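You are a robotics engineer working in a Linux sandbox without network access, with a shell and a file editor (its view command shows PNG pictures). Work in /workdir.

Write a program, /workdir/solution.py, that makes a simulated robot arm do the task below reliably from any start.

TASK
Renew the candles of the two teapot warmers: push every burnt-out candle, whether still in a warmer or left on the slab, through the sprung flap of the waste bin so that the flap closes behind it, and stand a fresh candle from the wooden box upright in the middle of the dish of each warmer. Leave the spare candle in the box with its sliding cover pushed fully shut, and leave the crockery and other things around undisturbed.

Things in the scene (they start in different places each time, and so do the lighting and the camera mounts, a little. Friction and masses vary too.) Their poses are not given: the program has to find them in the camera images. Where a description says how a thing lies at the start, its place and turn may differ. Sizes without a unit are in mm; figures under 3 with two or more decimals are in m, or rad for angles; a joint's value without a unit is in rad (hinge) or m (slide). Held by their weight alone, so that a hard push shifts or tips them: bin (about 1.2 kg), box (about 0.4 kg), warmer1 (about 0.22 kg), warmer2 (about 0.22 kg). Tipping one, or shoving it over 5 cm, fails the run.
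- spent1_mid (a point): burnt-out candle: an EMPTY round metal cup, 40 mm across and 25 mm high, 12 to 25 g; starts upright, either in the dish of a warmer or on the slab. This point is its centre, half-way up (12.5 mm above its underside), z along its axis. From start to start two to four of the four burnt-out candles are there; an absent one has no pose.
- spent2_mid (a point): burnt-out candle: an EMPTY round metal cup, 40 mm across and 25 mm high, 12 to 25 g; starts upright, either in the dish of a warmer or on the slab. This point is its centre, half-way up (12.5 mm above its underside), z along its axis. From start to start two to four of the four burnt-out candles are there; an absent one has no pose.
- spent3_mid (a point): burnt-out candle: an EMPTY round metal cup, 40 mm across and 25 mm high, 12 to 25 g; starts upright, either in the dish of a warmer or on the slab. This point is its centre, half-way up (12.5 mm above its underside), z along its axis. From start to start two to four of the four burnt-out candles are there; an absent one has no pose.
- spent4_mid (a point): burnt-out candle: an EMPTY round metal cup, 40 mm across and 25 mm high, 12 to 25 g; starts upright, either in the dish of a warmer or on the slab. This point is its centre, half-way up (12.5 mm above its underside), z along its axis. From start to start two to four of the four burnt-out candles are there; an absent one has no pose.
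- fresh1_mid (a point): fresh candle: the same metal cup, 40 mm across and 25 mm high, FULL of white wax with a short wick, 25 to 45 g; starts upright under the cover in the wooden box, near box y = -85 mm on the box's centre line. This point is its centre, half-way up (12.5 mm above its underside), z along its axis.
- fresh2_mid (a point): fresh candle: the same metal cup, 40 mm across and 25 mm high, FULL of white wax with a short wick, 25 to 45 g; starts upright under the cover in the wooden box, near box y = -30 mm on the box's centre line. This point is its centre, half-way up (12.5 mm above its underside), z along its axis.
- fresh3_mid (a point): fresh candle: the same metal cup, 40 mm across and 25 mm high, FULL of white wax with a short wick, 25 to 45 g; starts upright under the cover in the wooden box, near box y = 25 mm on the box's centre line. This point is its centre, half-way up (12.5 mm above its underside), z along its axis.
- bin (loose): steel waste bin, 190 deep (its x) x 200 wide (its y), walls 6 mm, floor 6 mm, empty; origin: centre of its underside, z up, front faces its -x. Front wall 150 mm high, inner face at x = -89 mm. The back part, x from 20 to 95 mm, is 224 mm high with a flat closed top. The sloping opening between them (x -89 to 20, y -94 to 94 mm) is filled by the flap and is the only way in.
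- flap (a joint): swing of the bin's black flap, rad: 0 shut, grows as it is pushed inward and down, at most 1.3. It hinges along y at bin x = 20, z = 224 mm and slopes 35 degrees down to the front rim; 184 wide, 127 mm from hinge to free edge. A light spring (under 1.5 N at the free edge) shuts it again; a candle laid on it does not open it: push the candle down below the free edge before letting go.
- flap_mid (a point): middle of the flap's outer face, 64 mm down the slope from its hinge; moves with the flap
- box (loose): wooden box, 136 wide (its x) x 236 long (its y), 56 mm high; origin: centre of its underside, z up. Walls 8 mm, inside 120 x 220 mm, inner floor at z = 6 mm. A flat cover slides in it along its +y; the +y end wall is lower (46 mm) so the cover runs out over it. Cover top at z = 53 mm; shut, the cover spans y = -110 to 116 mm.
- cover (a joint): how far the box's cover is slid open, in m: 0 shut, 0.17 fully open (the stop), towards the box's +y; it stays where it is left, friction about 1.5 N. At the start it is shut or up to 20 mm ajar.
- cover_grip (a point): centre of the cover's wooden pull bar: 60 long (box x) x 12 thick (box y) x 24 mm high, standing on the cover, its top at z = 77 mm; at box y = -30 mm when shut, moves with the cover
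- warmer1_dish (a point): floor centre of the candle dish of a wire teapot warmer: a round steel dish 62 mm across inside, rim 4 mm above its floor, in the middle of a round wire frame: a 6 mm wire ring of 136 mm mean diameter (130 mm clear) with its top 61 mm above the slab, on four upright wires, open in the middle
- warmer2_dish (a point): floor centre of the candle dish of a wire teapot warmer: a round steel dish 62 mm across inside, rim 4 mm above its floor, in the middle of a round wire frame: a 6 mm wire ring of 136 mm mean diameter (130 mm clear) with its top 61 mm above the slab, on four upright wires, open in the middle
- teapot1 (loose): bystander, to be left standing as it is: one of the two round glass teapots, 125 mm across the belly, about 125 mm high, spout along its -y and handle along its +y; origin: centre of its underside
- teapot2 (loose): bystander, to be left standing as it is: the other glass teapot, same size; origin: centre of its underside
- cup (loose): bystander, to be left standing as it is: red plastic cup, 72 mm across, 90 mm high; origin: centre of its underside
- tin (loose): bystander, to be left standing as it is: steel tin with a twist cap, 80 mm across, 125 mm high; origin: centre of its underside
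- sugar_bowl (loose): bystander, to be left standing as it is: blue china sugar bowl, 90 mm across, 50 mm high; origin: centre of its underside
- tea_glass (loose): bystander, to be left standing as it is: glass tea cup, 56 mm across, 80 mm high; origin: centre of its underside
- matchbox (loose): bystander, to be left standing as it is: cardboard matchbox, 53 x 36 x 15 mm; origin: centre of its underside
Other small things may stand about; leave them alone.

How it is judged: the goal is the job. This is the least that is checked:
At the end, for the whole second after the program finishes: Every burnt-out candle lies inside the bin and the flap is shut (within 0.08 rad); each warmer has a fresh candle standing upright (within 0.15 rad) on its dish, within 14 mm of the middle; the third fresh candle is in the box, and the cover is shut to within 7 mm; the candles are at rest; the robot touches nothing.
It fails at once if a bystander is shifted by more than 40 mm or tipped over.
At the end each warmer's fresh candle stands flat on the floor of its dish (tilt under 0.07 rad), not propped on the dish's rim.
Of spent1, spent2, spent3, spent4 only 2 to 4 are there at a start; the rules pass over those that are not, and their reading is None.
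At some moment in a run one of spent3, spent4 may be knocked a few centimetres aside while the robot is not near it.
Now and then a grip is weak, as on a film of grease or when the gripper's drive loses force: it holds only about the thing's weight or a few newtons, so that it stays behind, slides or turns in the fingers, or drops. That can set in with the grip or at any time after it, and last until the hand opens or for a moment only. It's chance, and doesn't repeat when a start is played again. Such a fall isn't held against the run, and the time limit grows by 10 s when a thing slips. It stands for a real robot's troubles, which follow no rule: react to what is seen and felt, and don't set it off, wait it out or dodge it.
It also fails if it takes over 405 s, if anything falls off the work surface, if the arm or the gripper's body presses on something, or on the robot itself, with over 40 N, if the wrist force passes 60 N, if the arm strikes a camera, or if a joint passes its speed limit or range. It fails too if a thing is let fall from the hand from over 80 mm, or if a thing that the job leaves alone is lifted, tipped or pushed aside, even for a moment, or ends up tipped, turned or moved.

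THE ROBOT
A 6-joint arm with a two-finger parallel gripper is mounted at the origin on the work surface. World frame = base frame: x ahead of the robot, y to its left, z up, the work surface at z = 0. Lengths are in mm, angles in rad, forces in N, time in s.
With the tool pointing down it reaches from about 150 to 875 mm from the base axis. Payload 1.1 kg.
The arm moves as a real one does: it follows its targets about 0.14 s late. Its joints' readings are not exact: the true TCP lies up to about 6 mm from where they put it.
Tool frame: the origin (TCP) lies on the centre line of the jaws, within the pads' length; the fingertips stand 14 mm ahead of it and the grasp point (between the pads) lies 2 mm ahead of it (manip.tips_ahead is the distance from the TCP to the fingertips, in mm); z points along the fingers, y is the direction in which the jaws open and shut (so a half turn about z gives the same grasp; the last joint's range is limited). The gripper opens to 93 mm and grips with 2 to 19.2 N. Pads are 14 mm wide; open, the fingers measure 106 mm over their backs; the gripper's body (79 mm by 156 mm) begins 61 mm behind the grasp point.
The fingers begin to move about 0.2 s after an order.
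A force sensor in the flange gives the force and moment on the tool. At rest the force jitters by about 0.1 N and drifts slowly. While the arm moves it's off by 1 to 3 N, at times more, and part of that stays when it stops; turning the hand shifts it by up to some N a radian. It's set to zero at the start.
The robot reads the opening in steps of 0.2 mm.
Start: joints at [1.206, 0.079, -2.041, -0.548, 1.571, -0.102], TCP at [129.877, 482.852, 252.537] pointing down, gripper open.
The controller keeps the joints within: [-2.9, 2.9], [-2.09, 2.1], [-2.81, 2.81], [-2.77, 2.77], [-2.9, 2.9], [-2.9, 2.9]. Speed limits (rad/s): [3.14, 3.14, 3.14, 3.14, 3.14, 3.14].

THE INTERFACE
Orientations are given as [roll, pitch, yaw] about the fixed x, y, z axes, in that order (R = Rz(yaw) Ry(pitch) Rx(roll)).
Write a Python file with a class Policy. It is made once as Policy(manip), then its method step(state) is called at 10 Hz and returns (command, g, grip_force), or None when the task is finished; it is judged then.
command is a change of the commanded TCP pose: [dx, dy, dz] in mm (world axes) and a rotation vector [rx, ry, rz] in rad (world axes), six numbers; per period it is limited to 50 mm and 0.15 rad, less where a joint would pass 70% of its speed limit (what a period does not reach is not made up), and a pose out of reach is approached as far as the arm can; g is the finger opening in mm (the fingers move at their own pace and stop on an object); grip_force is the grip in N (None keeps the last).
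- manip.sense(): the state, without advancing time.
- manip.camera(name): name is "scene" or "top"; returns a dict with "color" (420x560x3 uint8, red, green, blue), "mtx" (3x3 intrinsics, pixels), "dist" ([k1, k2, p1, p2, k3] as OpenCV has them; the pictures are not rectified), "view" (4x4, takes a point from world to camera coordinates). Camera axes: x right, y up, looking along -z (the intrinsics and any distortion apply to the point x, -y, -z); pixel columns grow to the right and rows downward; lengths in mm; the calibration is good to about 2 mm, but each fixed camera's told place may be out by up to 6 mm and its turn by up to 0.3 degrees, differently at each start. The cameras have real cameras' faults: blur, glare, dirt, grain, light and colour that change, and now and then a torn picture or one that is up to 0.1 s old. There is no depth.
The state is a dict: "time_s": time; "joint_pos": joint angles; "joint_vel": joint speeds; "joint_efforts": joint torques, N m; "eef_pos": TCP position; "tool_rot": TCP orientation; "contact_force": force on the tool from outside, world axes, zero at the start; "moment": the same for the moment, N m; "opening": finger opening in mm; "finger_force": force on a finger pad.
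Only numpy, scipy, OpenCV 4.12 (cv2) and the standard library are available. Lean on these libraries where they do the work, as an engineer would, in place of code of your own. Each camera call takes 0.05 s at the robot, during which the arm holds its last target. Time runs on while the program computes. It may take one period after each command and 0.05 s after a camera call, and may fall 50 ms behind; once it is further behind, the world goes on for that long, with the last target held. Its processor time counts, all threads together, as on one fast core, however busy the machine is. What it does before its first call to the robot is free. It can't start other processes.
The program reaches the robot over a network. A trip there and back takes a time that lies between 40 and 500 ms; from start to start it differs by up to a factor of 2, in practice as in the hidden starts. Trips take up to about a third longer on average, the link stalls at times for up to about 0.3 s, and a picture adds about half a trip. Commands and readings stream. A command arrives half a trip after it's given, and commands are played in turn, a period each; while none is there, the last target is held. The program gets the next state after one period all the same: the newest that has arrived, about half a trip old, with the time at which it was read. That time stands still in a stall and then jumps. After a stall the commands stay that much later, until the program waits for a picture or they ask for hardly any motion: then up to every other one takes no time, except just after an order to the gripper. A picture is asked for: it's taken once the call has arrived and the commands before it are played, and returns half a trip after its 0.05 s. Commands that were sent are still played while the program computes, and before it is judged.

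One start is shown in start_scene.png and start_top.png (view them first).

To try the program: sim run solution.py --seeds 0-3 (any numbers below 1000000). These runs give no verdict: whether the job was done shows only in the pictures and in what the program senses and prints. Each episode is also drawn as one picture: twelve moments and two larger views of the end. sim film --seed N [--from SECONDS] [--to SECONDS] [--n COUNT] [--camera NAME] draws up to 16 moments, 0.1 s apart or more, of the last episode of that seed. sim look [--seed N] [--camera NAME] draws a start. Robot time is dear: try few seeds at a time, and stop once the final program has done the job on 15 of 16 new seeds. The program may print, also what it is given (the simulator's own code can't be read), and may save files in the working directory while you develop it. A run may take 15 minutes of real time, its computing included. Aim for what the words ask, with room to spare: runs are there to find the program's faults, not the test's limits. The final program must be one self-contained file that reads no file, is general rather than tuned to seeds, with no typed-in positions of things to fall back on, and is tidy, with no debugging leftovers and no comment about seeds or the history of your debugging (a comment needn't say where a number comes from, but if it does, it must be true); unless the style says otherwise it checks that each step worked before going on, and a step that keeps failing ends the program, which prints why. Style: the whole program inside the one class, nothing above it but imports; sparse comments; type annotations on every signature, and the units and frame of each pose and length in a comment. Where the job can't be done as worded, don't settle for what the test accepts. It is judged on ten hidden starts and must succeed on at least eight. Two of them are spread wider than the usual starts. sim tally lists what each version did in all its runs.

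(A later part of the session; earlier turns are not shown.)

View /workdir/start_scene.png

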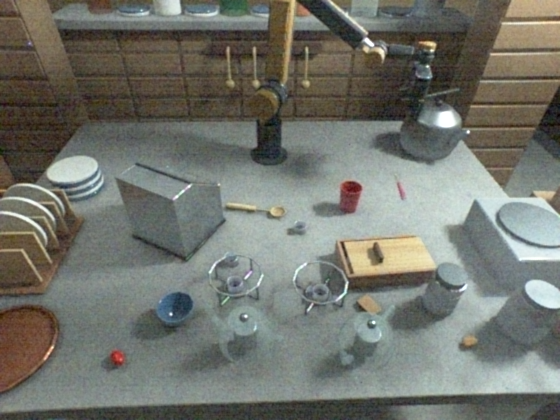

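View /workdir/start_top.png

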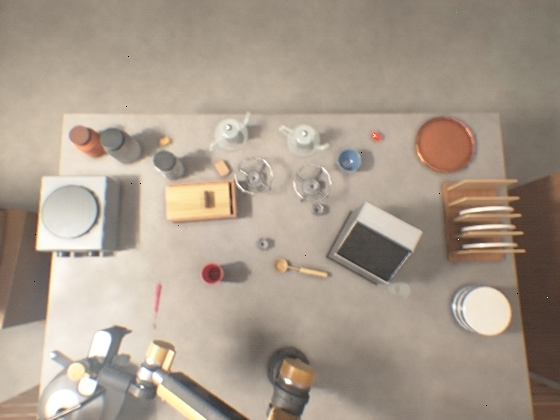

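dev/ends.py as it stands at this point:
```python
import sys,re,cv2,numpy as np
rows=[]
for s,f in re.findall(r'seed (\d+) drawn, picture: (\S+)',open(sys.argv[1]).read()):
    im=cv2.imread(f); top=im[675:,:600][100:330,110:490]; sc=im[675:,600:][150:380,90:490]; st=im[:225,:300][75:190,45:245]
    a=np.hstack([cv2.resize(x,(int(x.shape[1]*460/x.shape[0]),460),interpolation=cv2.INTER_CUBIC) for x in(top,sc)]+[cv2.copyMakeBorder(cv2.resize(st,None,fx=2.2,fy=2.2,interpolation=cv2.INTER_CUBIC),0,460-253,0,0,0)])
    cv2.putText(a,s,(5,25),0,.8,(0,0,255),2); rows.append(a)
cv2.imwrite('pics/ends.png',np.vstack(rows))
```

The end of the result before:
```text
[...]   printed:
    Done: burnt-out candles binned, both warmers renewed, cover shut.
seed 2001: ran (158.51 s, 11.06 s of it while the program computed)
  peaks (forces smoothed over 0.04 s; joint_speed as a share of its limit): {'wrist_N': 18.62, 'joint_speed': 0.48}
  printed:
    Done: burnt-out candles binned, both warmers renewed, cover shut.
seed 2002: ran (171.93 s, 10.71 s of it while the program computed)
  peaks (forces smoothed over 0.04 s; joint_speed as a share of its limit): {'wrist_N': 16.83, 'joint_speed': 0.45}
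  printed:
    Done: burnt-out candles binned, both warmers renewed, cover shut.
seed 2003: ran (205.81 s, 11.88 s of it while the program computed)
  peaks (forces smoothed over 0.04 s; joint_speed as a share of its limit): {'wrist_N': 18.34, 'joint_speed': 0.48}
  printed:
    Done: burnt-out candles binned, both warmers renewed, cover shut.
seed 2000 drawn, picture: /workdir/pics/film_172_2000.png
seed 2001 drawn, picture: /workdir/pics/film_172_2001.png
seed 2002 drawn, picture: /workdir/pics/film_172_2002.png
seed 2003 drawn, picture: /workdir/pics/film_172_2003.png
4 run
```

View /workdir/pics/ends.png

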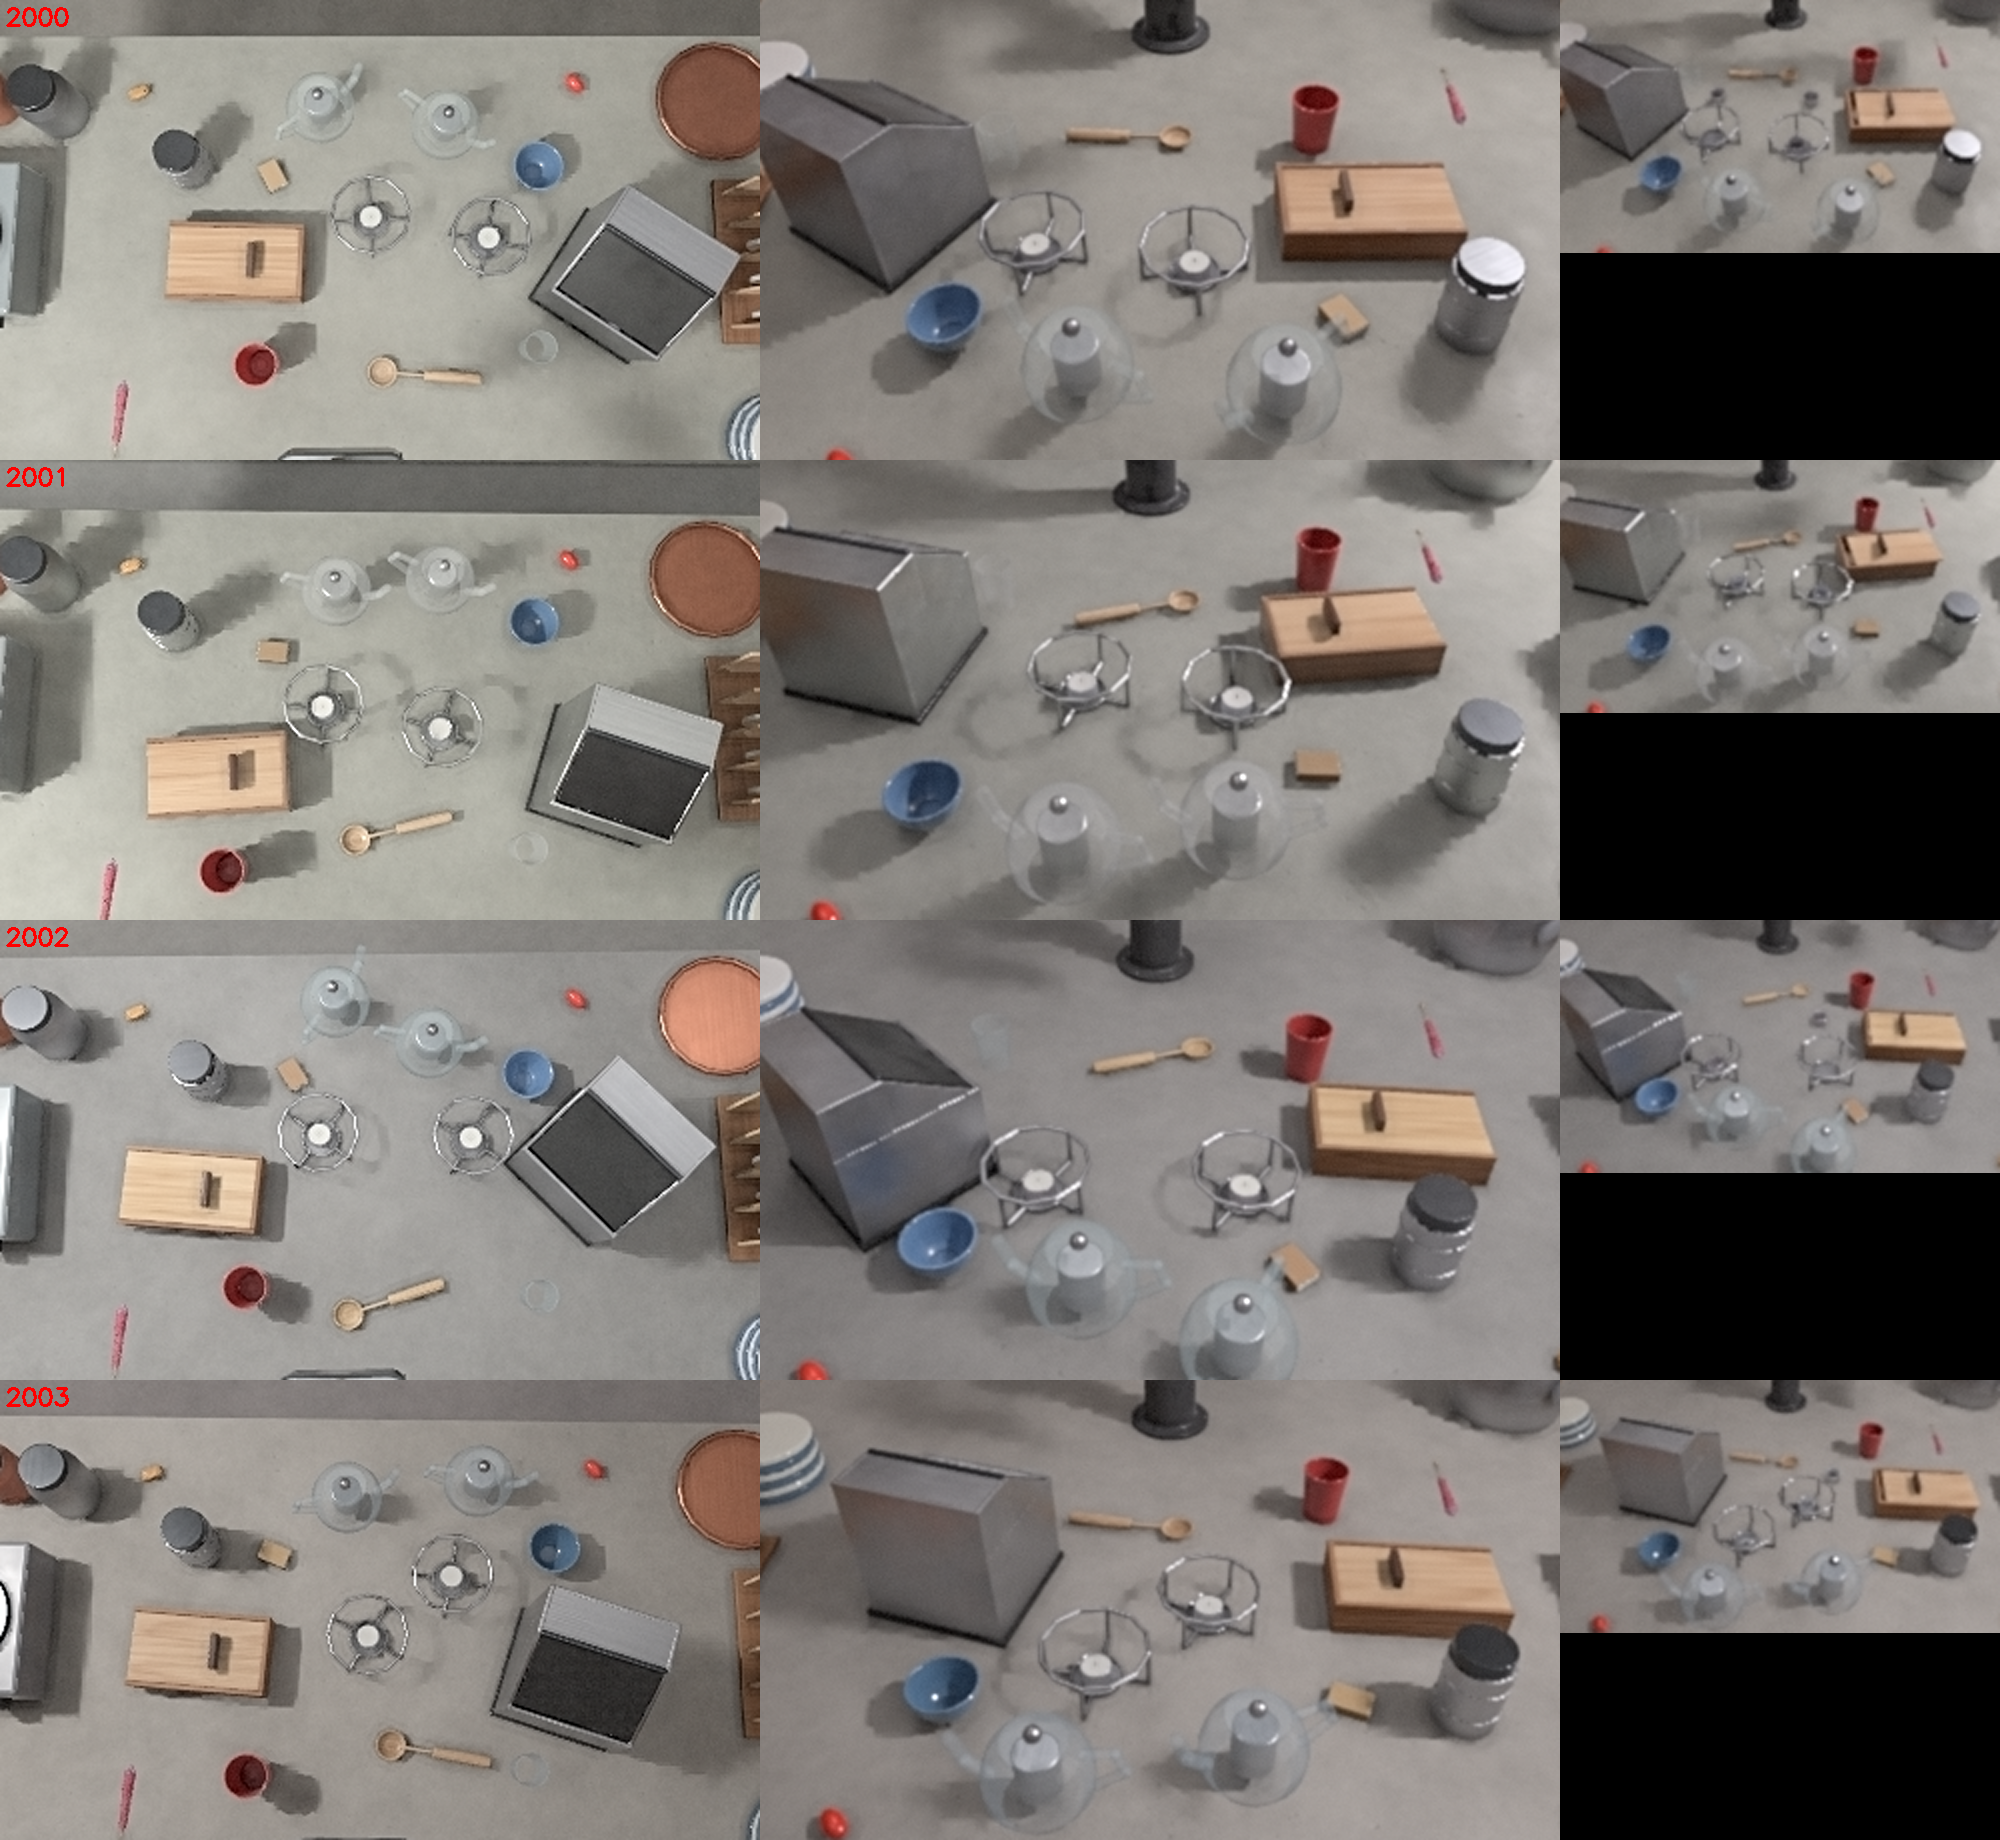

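```bash
cd /workdir; sim run solution.py --seeds 2004-2007 2>&1 | tee v4.log; python3 dev/ends.py v4.log
```

View /workdir/pics/ends.png

```text
seed 2004: ran (162.9 s, 11.21 s of it while the program computed)
  peaks (forces smoothed over 0.04 s; joint_speed as a share of its limit): {'wrist_N': 19.67, 'joint_speed': 0.48}
  printed:
    Done: burnt-out candles binned, both warmers renewed, cover shut.
seed 2005: ran (187.95 s, 11.49 s of it while the program computed)
  peaks (forces smoothed over 0.04 s; joint_speed as a share of its limit): {'wrist_N': 22.16, 'joint_speed': 0.5}
  printed:
    Done: burnt-out candles binned, both warmers renewed, cover shut.
seed 2006: ran (203.4 s, 12.47 s of it while the program computed)
  peaks (forces smoothed over 0.04 s; joint_speed as a share of its limit): {'wrist_N': 16.44, 'joint_speed': 0.44}
  printed:
    Done: burnt-out candles binned, both warmers renewed, cover shut.
seed 2007: ran (199.69 s, 13.38 s of it while the program computed)
  peaks (forces smoothed over 0.04 s; joint_speed as a share of its limit): {'wrist_N': 20.16, 'joint_speed': 0.49}
  printed:
    Done: burnt-out candles binned, both warmers renewed, cover shut.
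seed 2004 drawn, picture: /workdir/pics/film_176_2004.png
seed 2005 drawn, picture: /workdir/pics/film_176_2005.png
seed 2006 drawn, picture: /workdir/pics/film_176_2006.png
seed 2007 drawn, picture: /workdir/pics/film_176_2007.png
4 run
```

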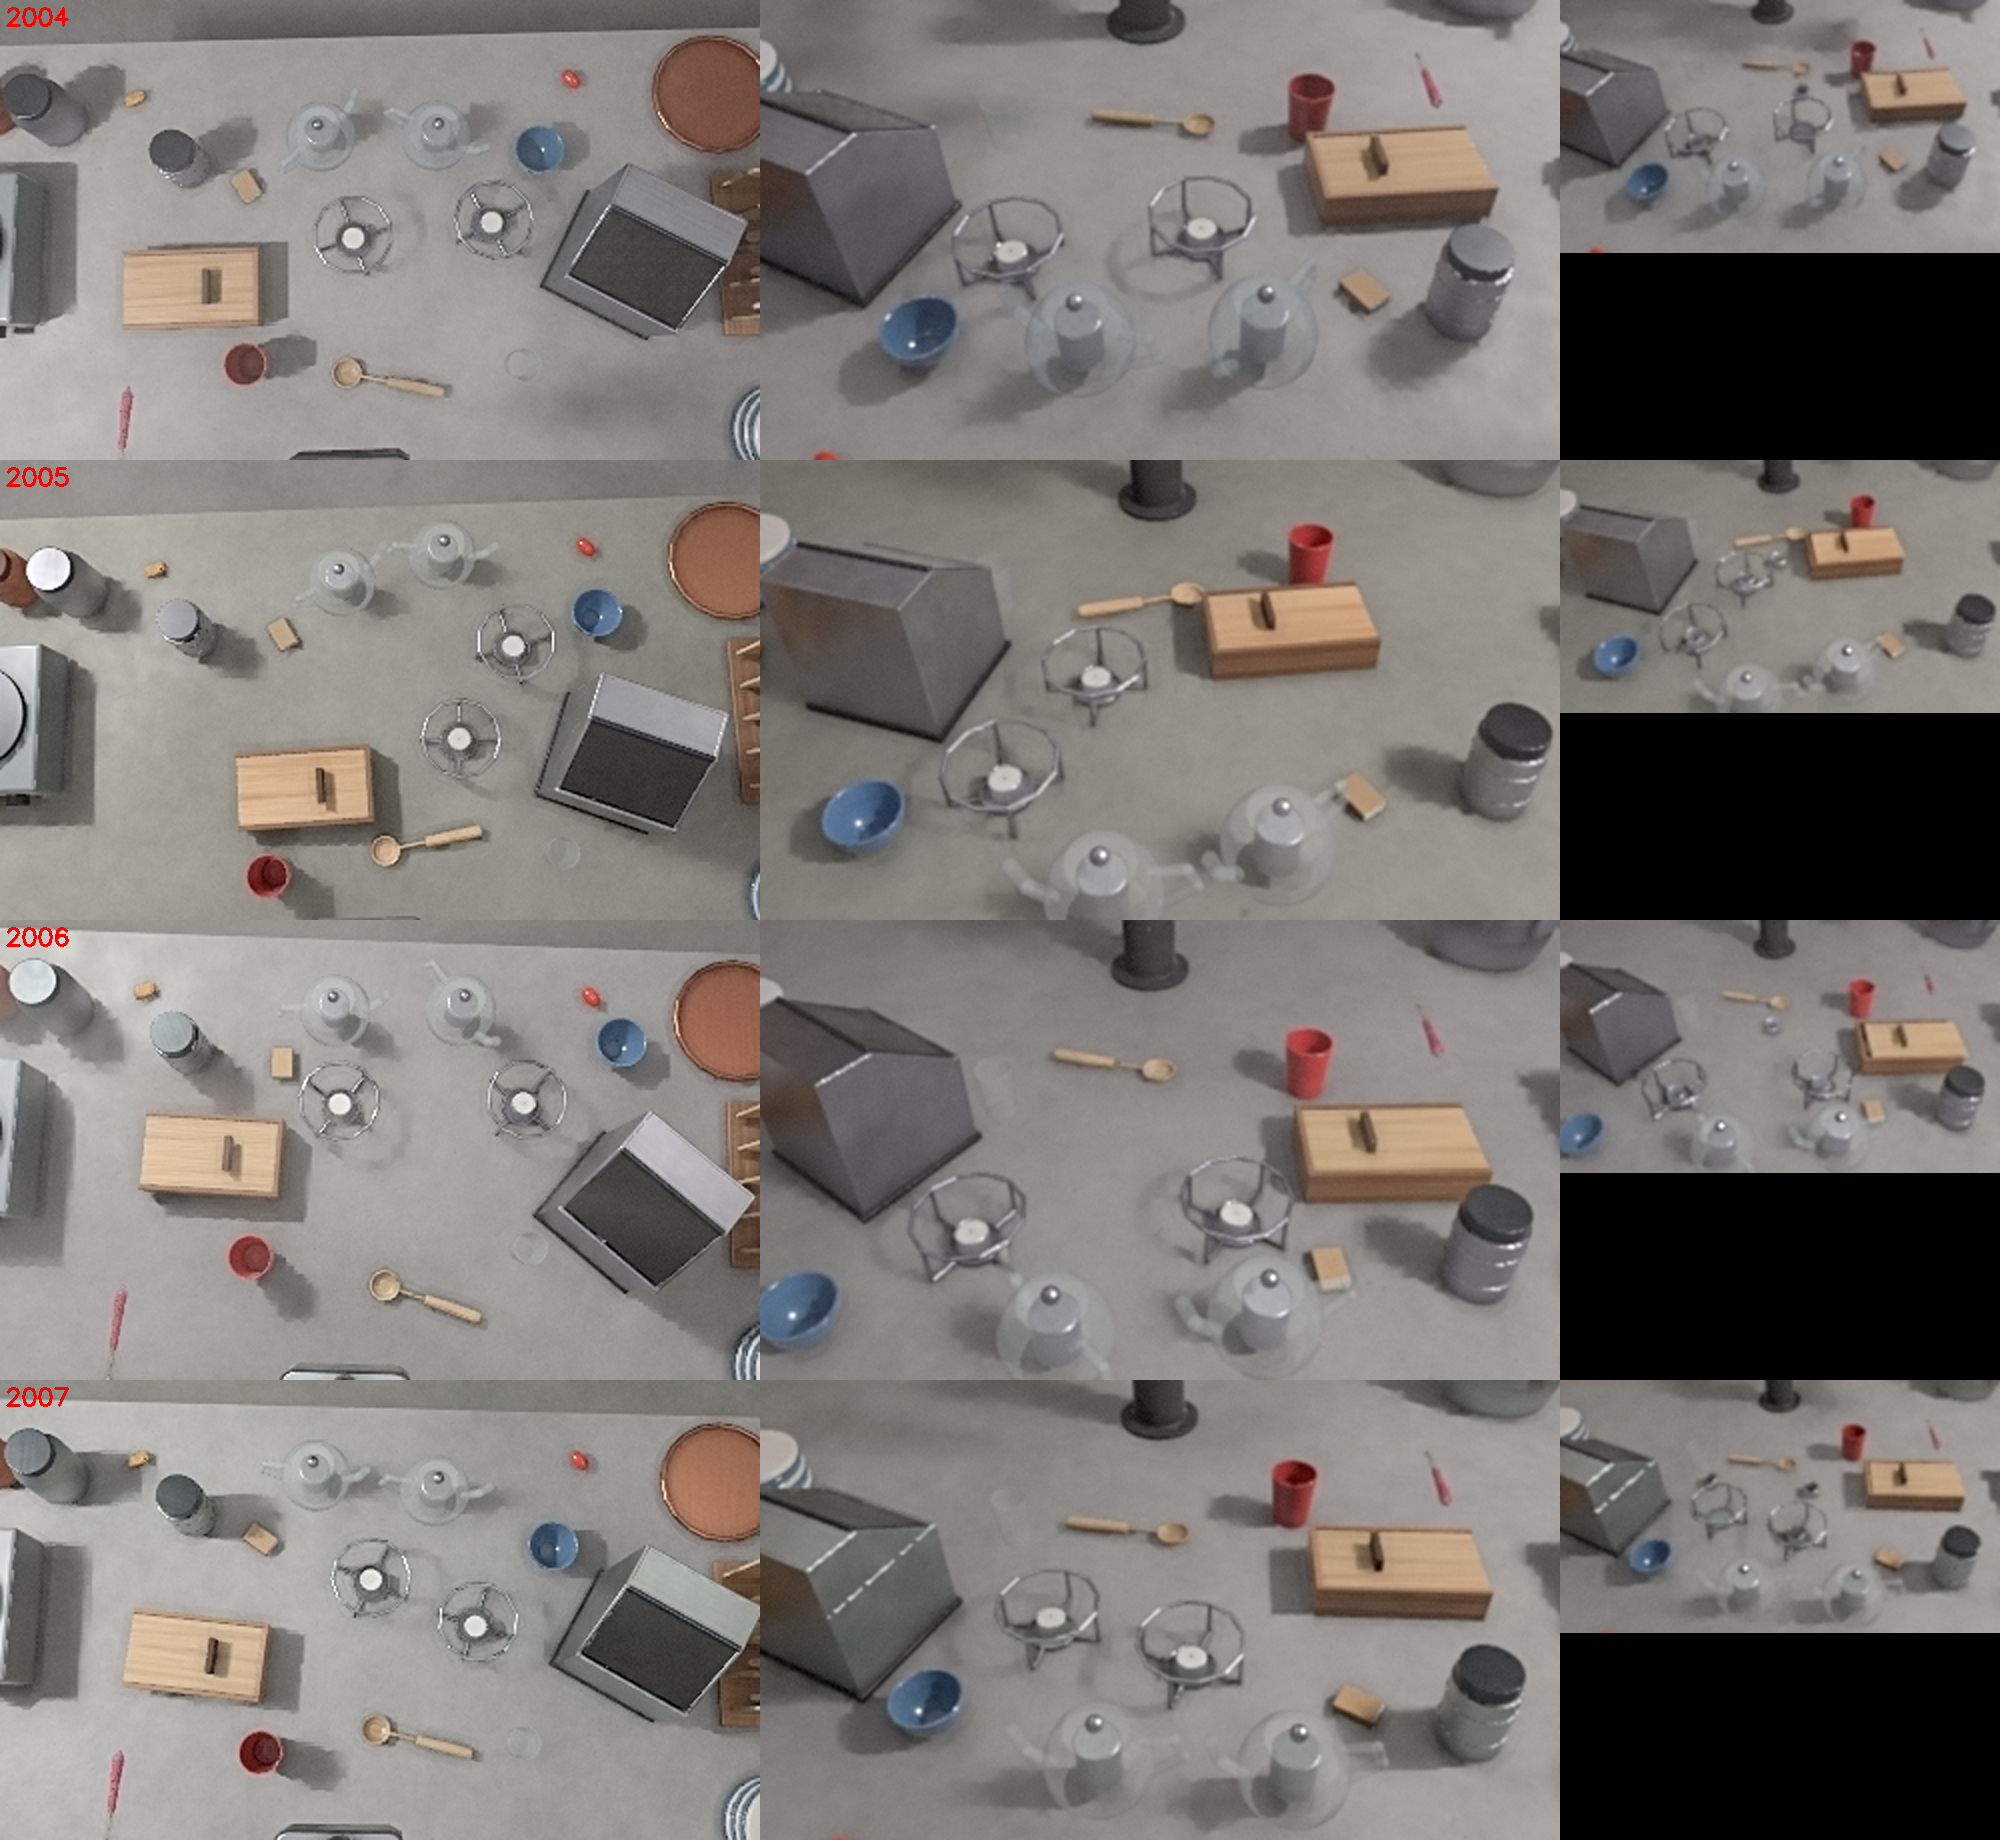

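```bash
cd /workdir; sim run solution.py --seeds 2008-2011 2>&1 | tee v5.log; python3 dev/ends.py v5.log
```

View /workdir/pics/ends.png

```text
seed 2008: ran (217.97 s, 14.47 s of it while the program computed)
  peaks (forces smoothed over 0.04 s; joint_speed as a share of its limit): {'wrist_N': 16.89, 'joint_speed': 0.49}
  printed:
    Done: burnt-out candles binned, both warmers renewed, cover shut.
seed 2009: ran (190.7 s, 12.28 s of it while the program computed)
  peaks (forces smoothed over 0.04 s; joint_speed as a share of its limit): {'wrist_N': 22.73, 'joint_speed': 0.47}
  printed:
    Done: burnt-out candles binned, both warmers renewed, cover shut.
seed 2010: ran (189.54 s, 12.51 s of it while the program computed)
  peaks (forces smoothed over 0.04 s; joint_speed as a share of its limit): {'wrist_N': 20.79, 'joint_speed': 0.52}
  printed:
    Done: burnt-out candles binned, both warmers renewed, cover shut.
seed 2011: ran (188.47 s, 12.29 s of it while the program computed)
  peaks (forces smoothed over 0.04 s; joint_speed as a share of its limit): {'wrist_N': 18.56, 'joint_speed': 0.46}
  printed:
    Done: burnt-out candles binned, both warmers renewed, cover shut.
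seed 2008 drawn, picture: /workdir/pics/film_180_2008.png
seed 2009 drawn, picture: /workdir/pics/film_180_2009.png
seed 2010 drawn, picture: /workdir/pics/film_180_2010.png
seed 2011 drawn, picture: /workdir/pics/film_180_2011.png
4 run
```

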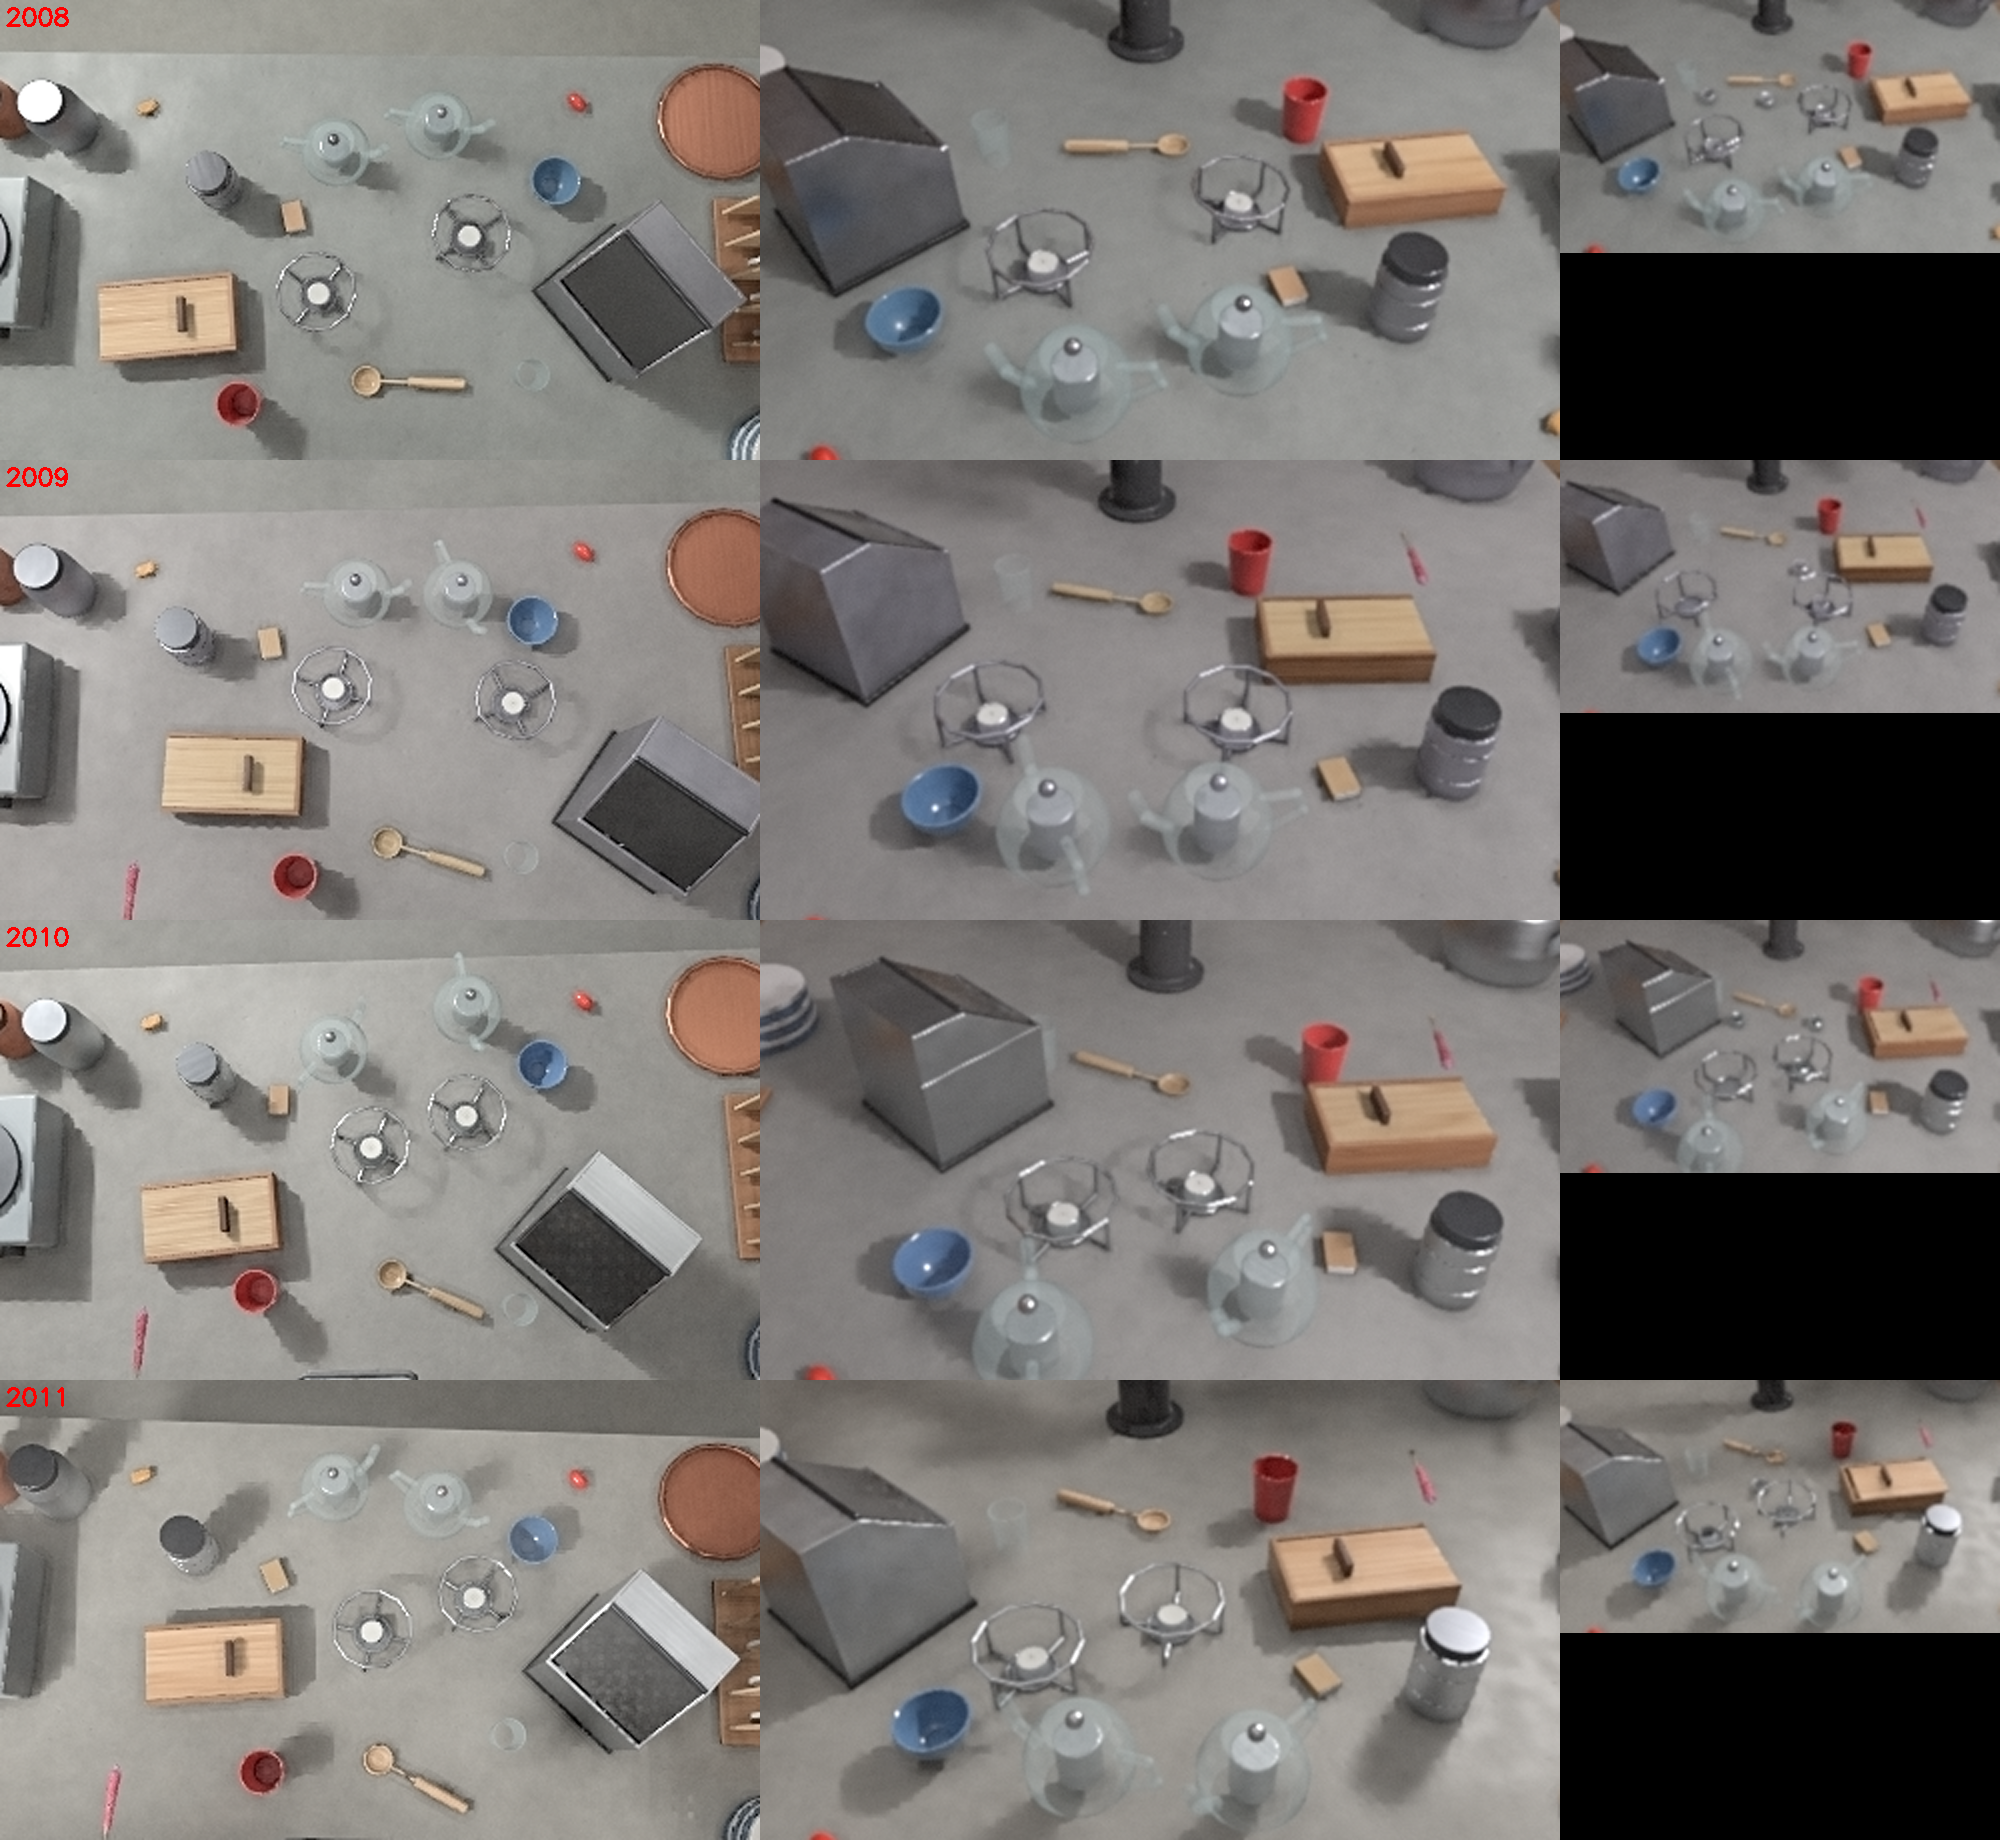

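```bash
cd /workdir; md5sum solution.py; sim run solution.py --seeds 2012-2015 2>&1 | tee v6.log; python3 dev/ends.py v6.log; sim tally | tail -8
```

```text
e576319b35b770380a928821640ea1af  solution.py
seed 2012: ran (184.16 s, 12.5 s of it while the program computed)
  peaks (forces smoothed over 0.04 s; joint_speed as a share of its limit): {'wrist_N': 19.93, 'joint_speed': 0.49}
  printed:
    Done: burnt-out candles binned, both warmers renewed, cover shut.
seed 2013: ran (180.43 s, 12.03 s of it while the program computed)
  peaks (forces smoothed over 0.04 s; joint_speed as a share of its limit): {'wrist_N': 18.51, 'joint_speed': 0.45}
  printed:
    Done: burnt-out candles binned, both warmers renewed, cover shut.
seed 2014: ran (198.05 s, 13.5 s of it while the program computed)
  peaks (forces smoothed over 0.04 s; joint_speed as a share of its limit): {'wrist_N': 18.3, 'joint_speed': 0.46}
  printed:
    Done: burnt-out candles binned, both warmers renewed, cover shut.
seed 2015: ran (208.65 s, 12.49 s of it while the program computed)
  peaks (forces smoothed over 0.04 s; joint_speed as a share of its limit): {'wrist_N': 18.69, 'joint_speed': 0.45}
  printed:
    Done: burnt-out candles binned, both warmers renewed, cover shut.
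seed 2012 drawn, picture: /workdir/pics/film_184_2012.png
seed 2013 drawn, picture: /workdir/pics/film_184_2013.png
seed 2014 drawn, picture: /workdir/pics/film_184_2014.png
seed 2015 drawn, picture: /workdir/pics/film_184_2015.png
4 run
version 7, dev/dbg.py: 1 runs, on seeds 4; peak wrist force 19 N, highest fall 33 mm, largest shift of a thing to be left alone 0 mm
version 8, dev/dbg.py: 4 runs, on seeds 1-2,9,11; peak wrist force 20 N, highest fall 45 mm, largest shift of a thing to be left alone 0 mm
version 9, dev/drop.py: 12 runs, on seeds 0,3,14,16-20; peak wrist force 43 N, highest fall 696 mm, largest shift of a thing to be left alone 14 mm
version 10, dev/dbg.py: 4 runs, on seeds 100-103; peak wrist force 20 N, highest fall 45 mm, largest shift of a thing to be left alone 0 mm
version 11, dev/dbg.py: 10 runs, on seeds 203,209,226,228,239,241,273,275; peak wrist force 27 N, highest fall 45 mm, largest shift of a thing to be left alone 0 mm
version 12, solution.py: 8 runs, on seeds 1000-1007; peak wrist force 20 N, highest fall 45 mm, largest shift of a thing to be left alone 0 mm
version 13, dev/dbg.py: 4 runs, on seeds 264,275,1005,1007; peak wrist force 20 N, highest fall 38 mm, largest shift of a thing to be left alone 0 mm
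version 14, solution.py as it stands: 16 runs, on seeds 2000-2015; peak wrist force 23 N, highest fall 45 mm, largest shift of a thing to be left alone 0 mm
```

View /workdir/pics/ends.png

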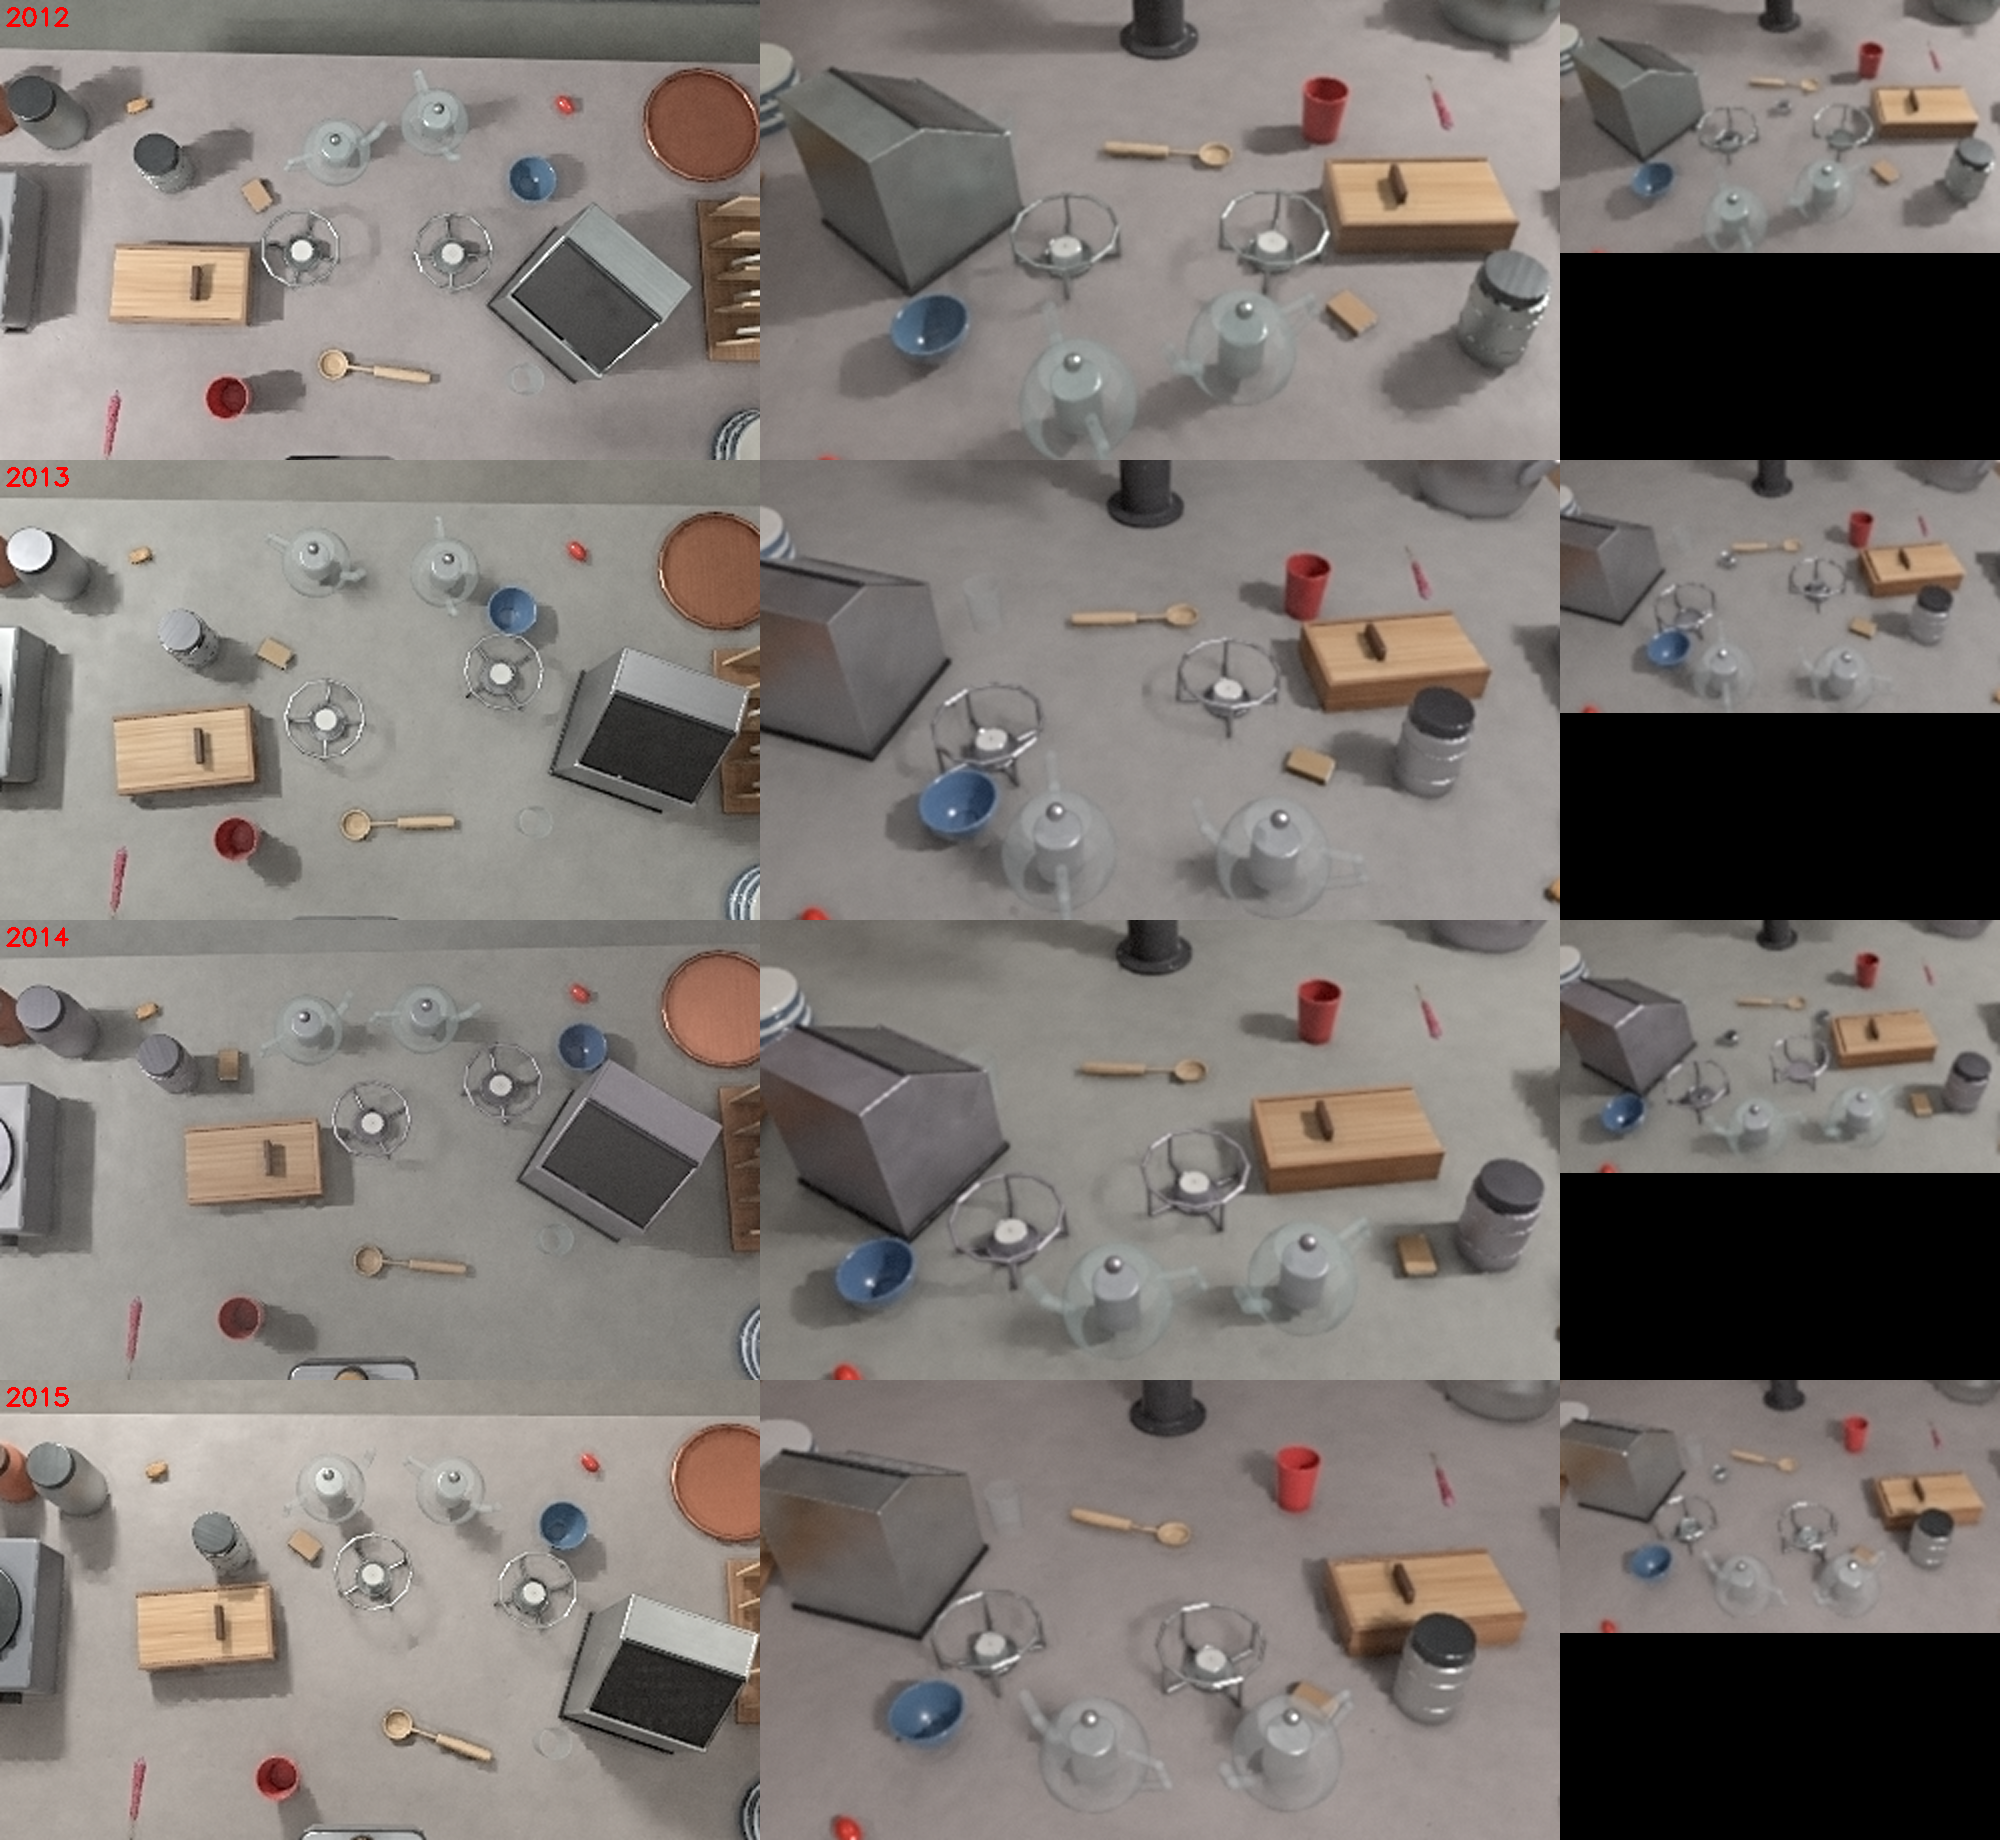

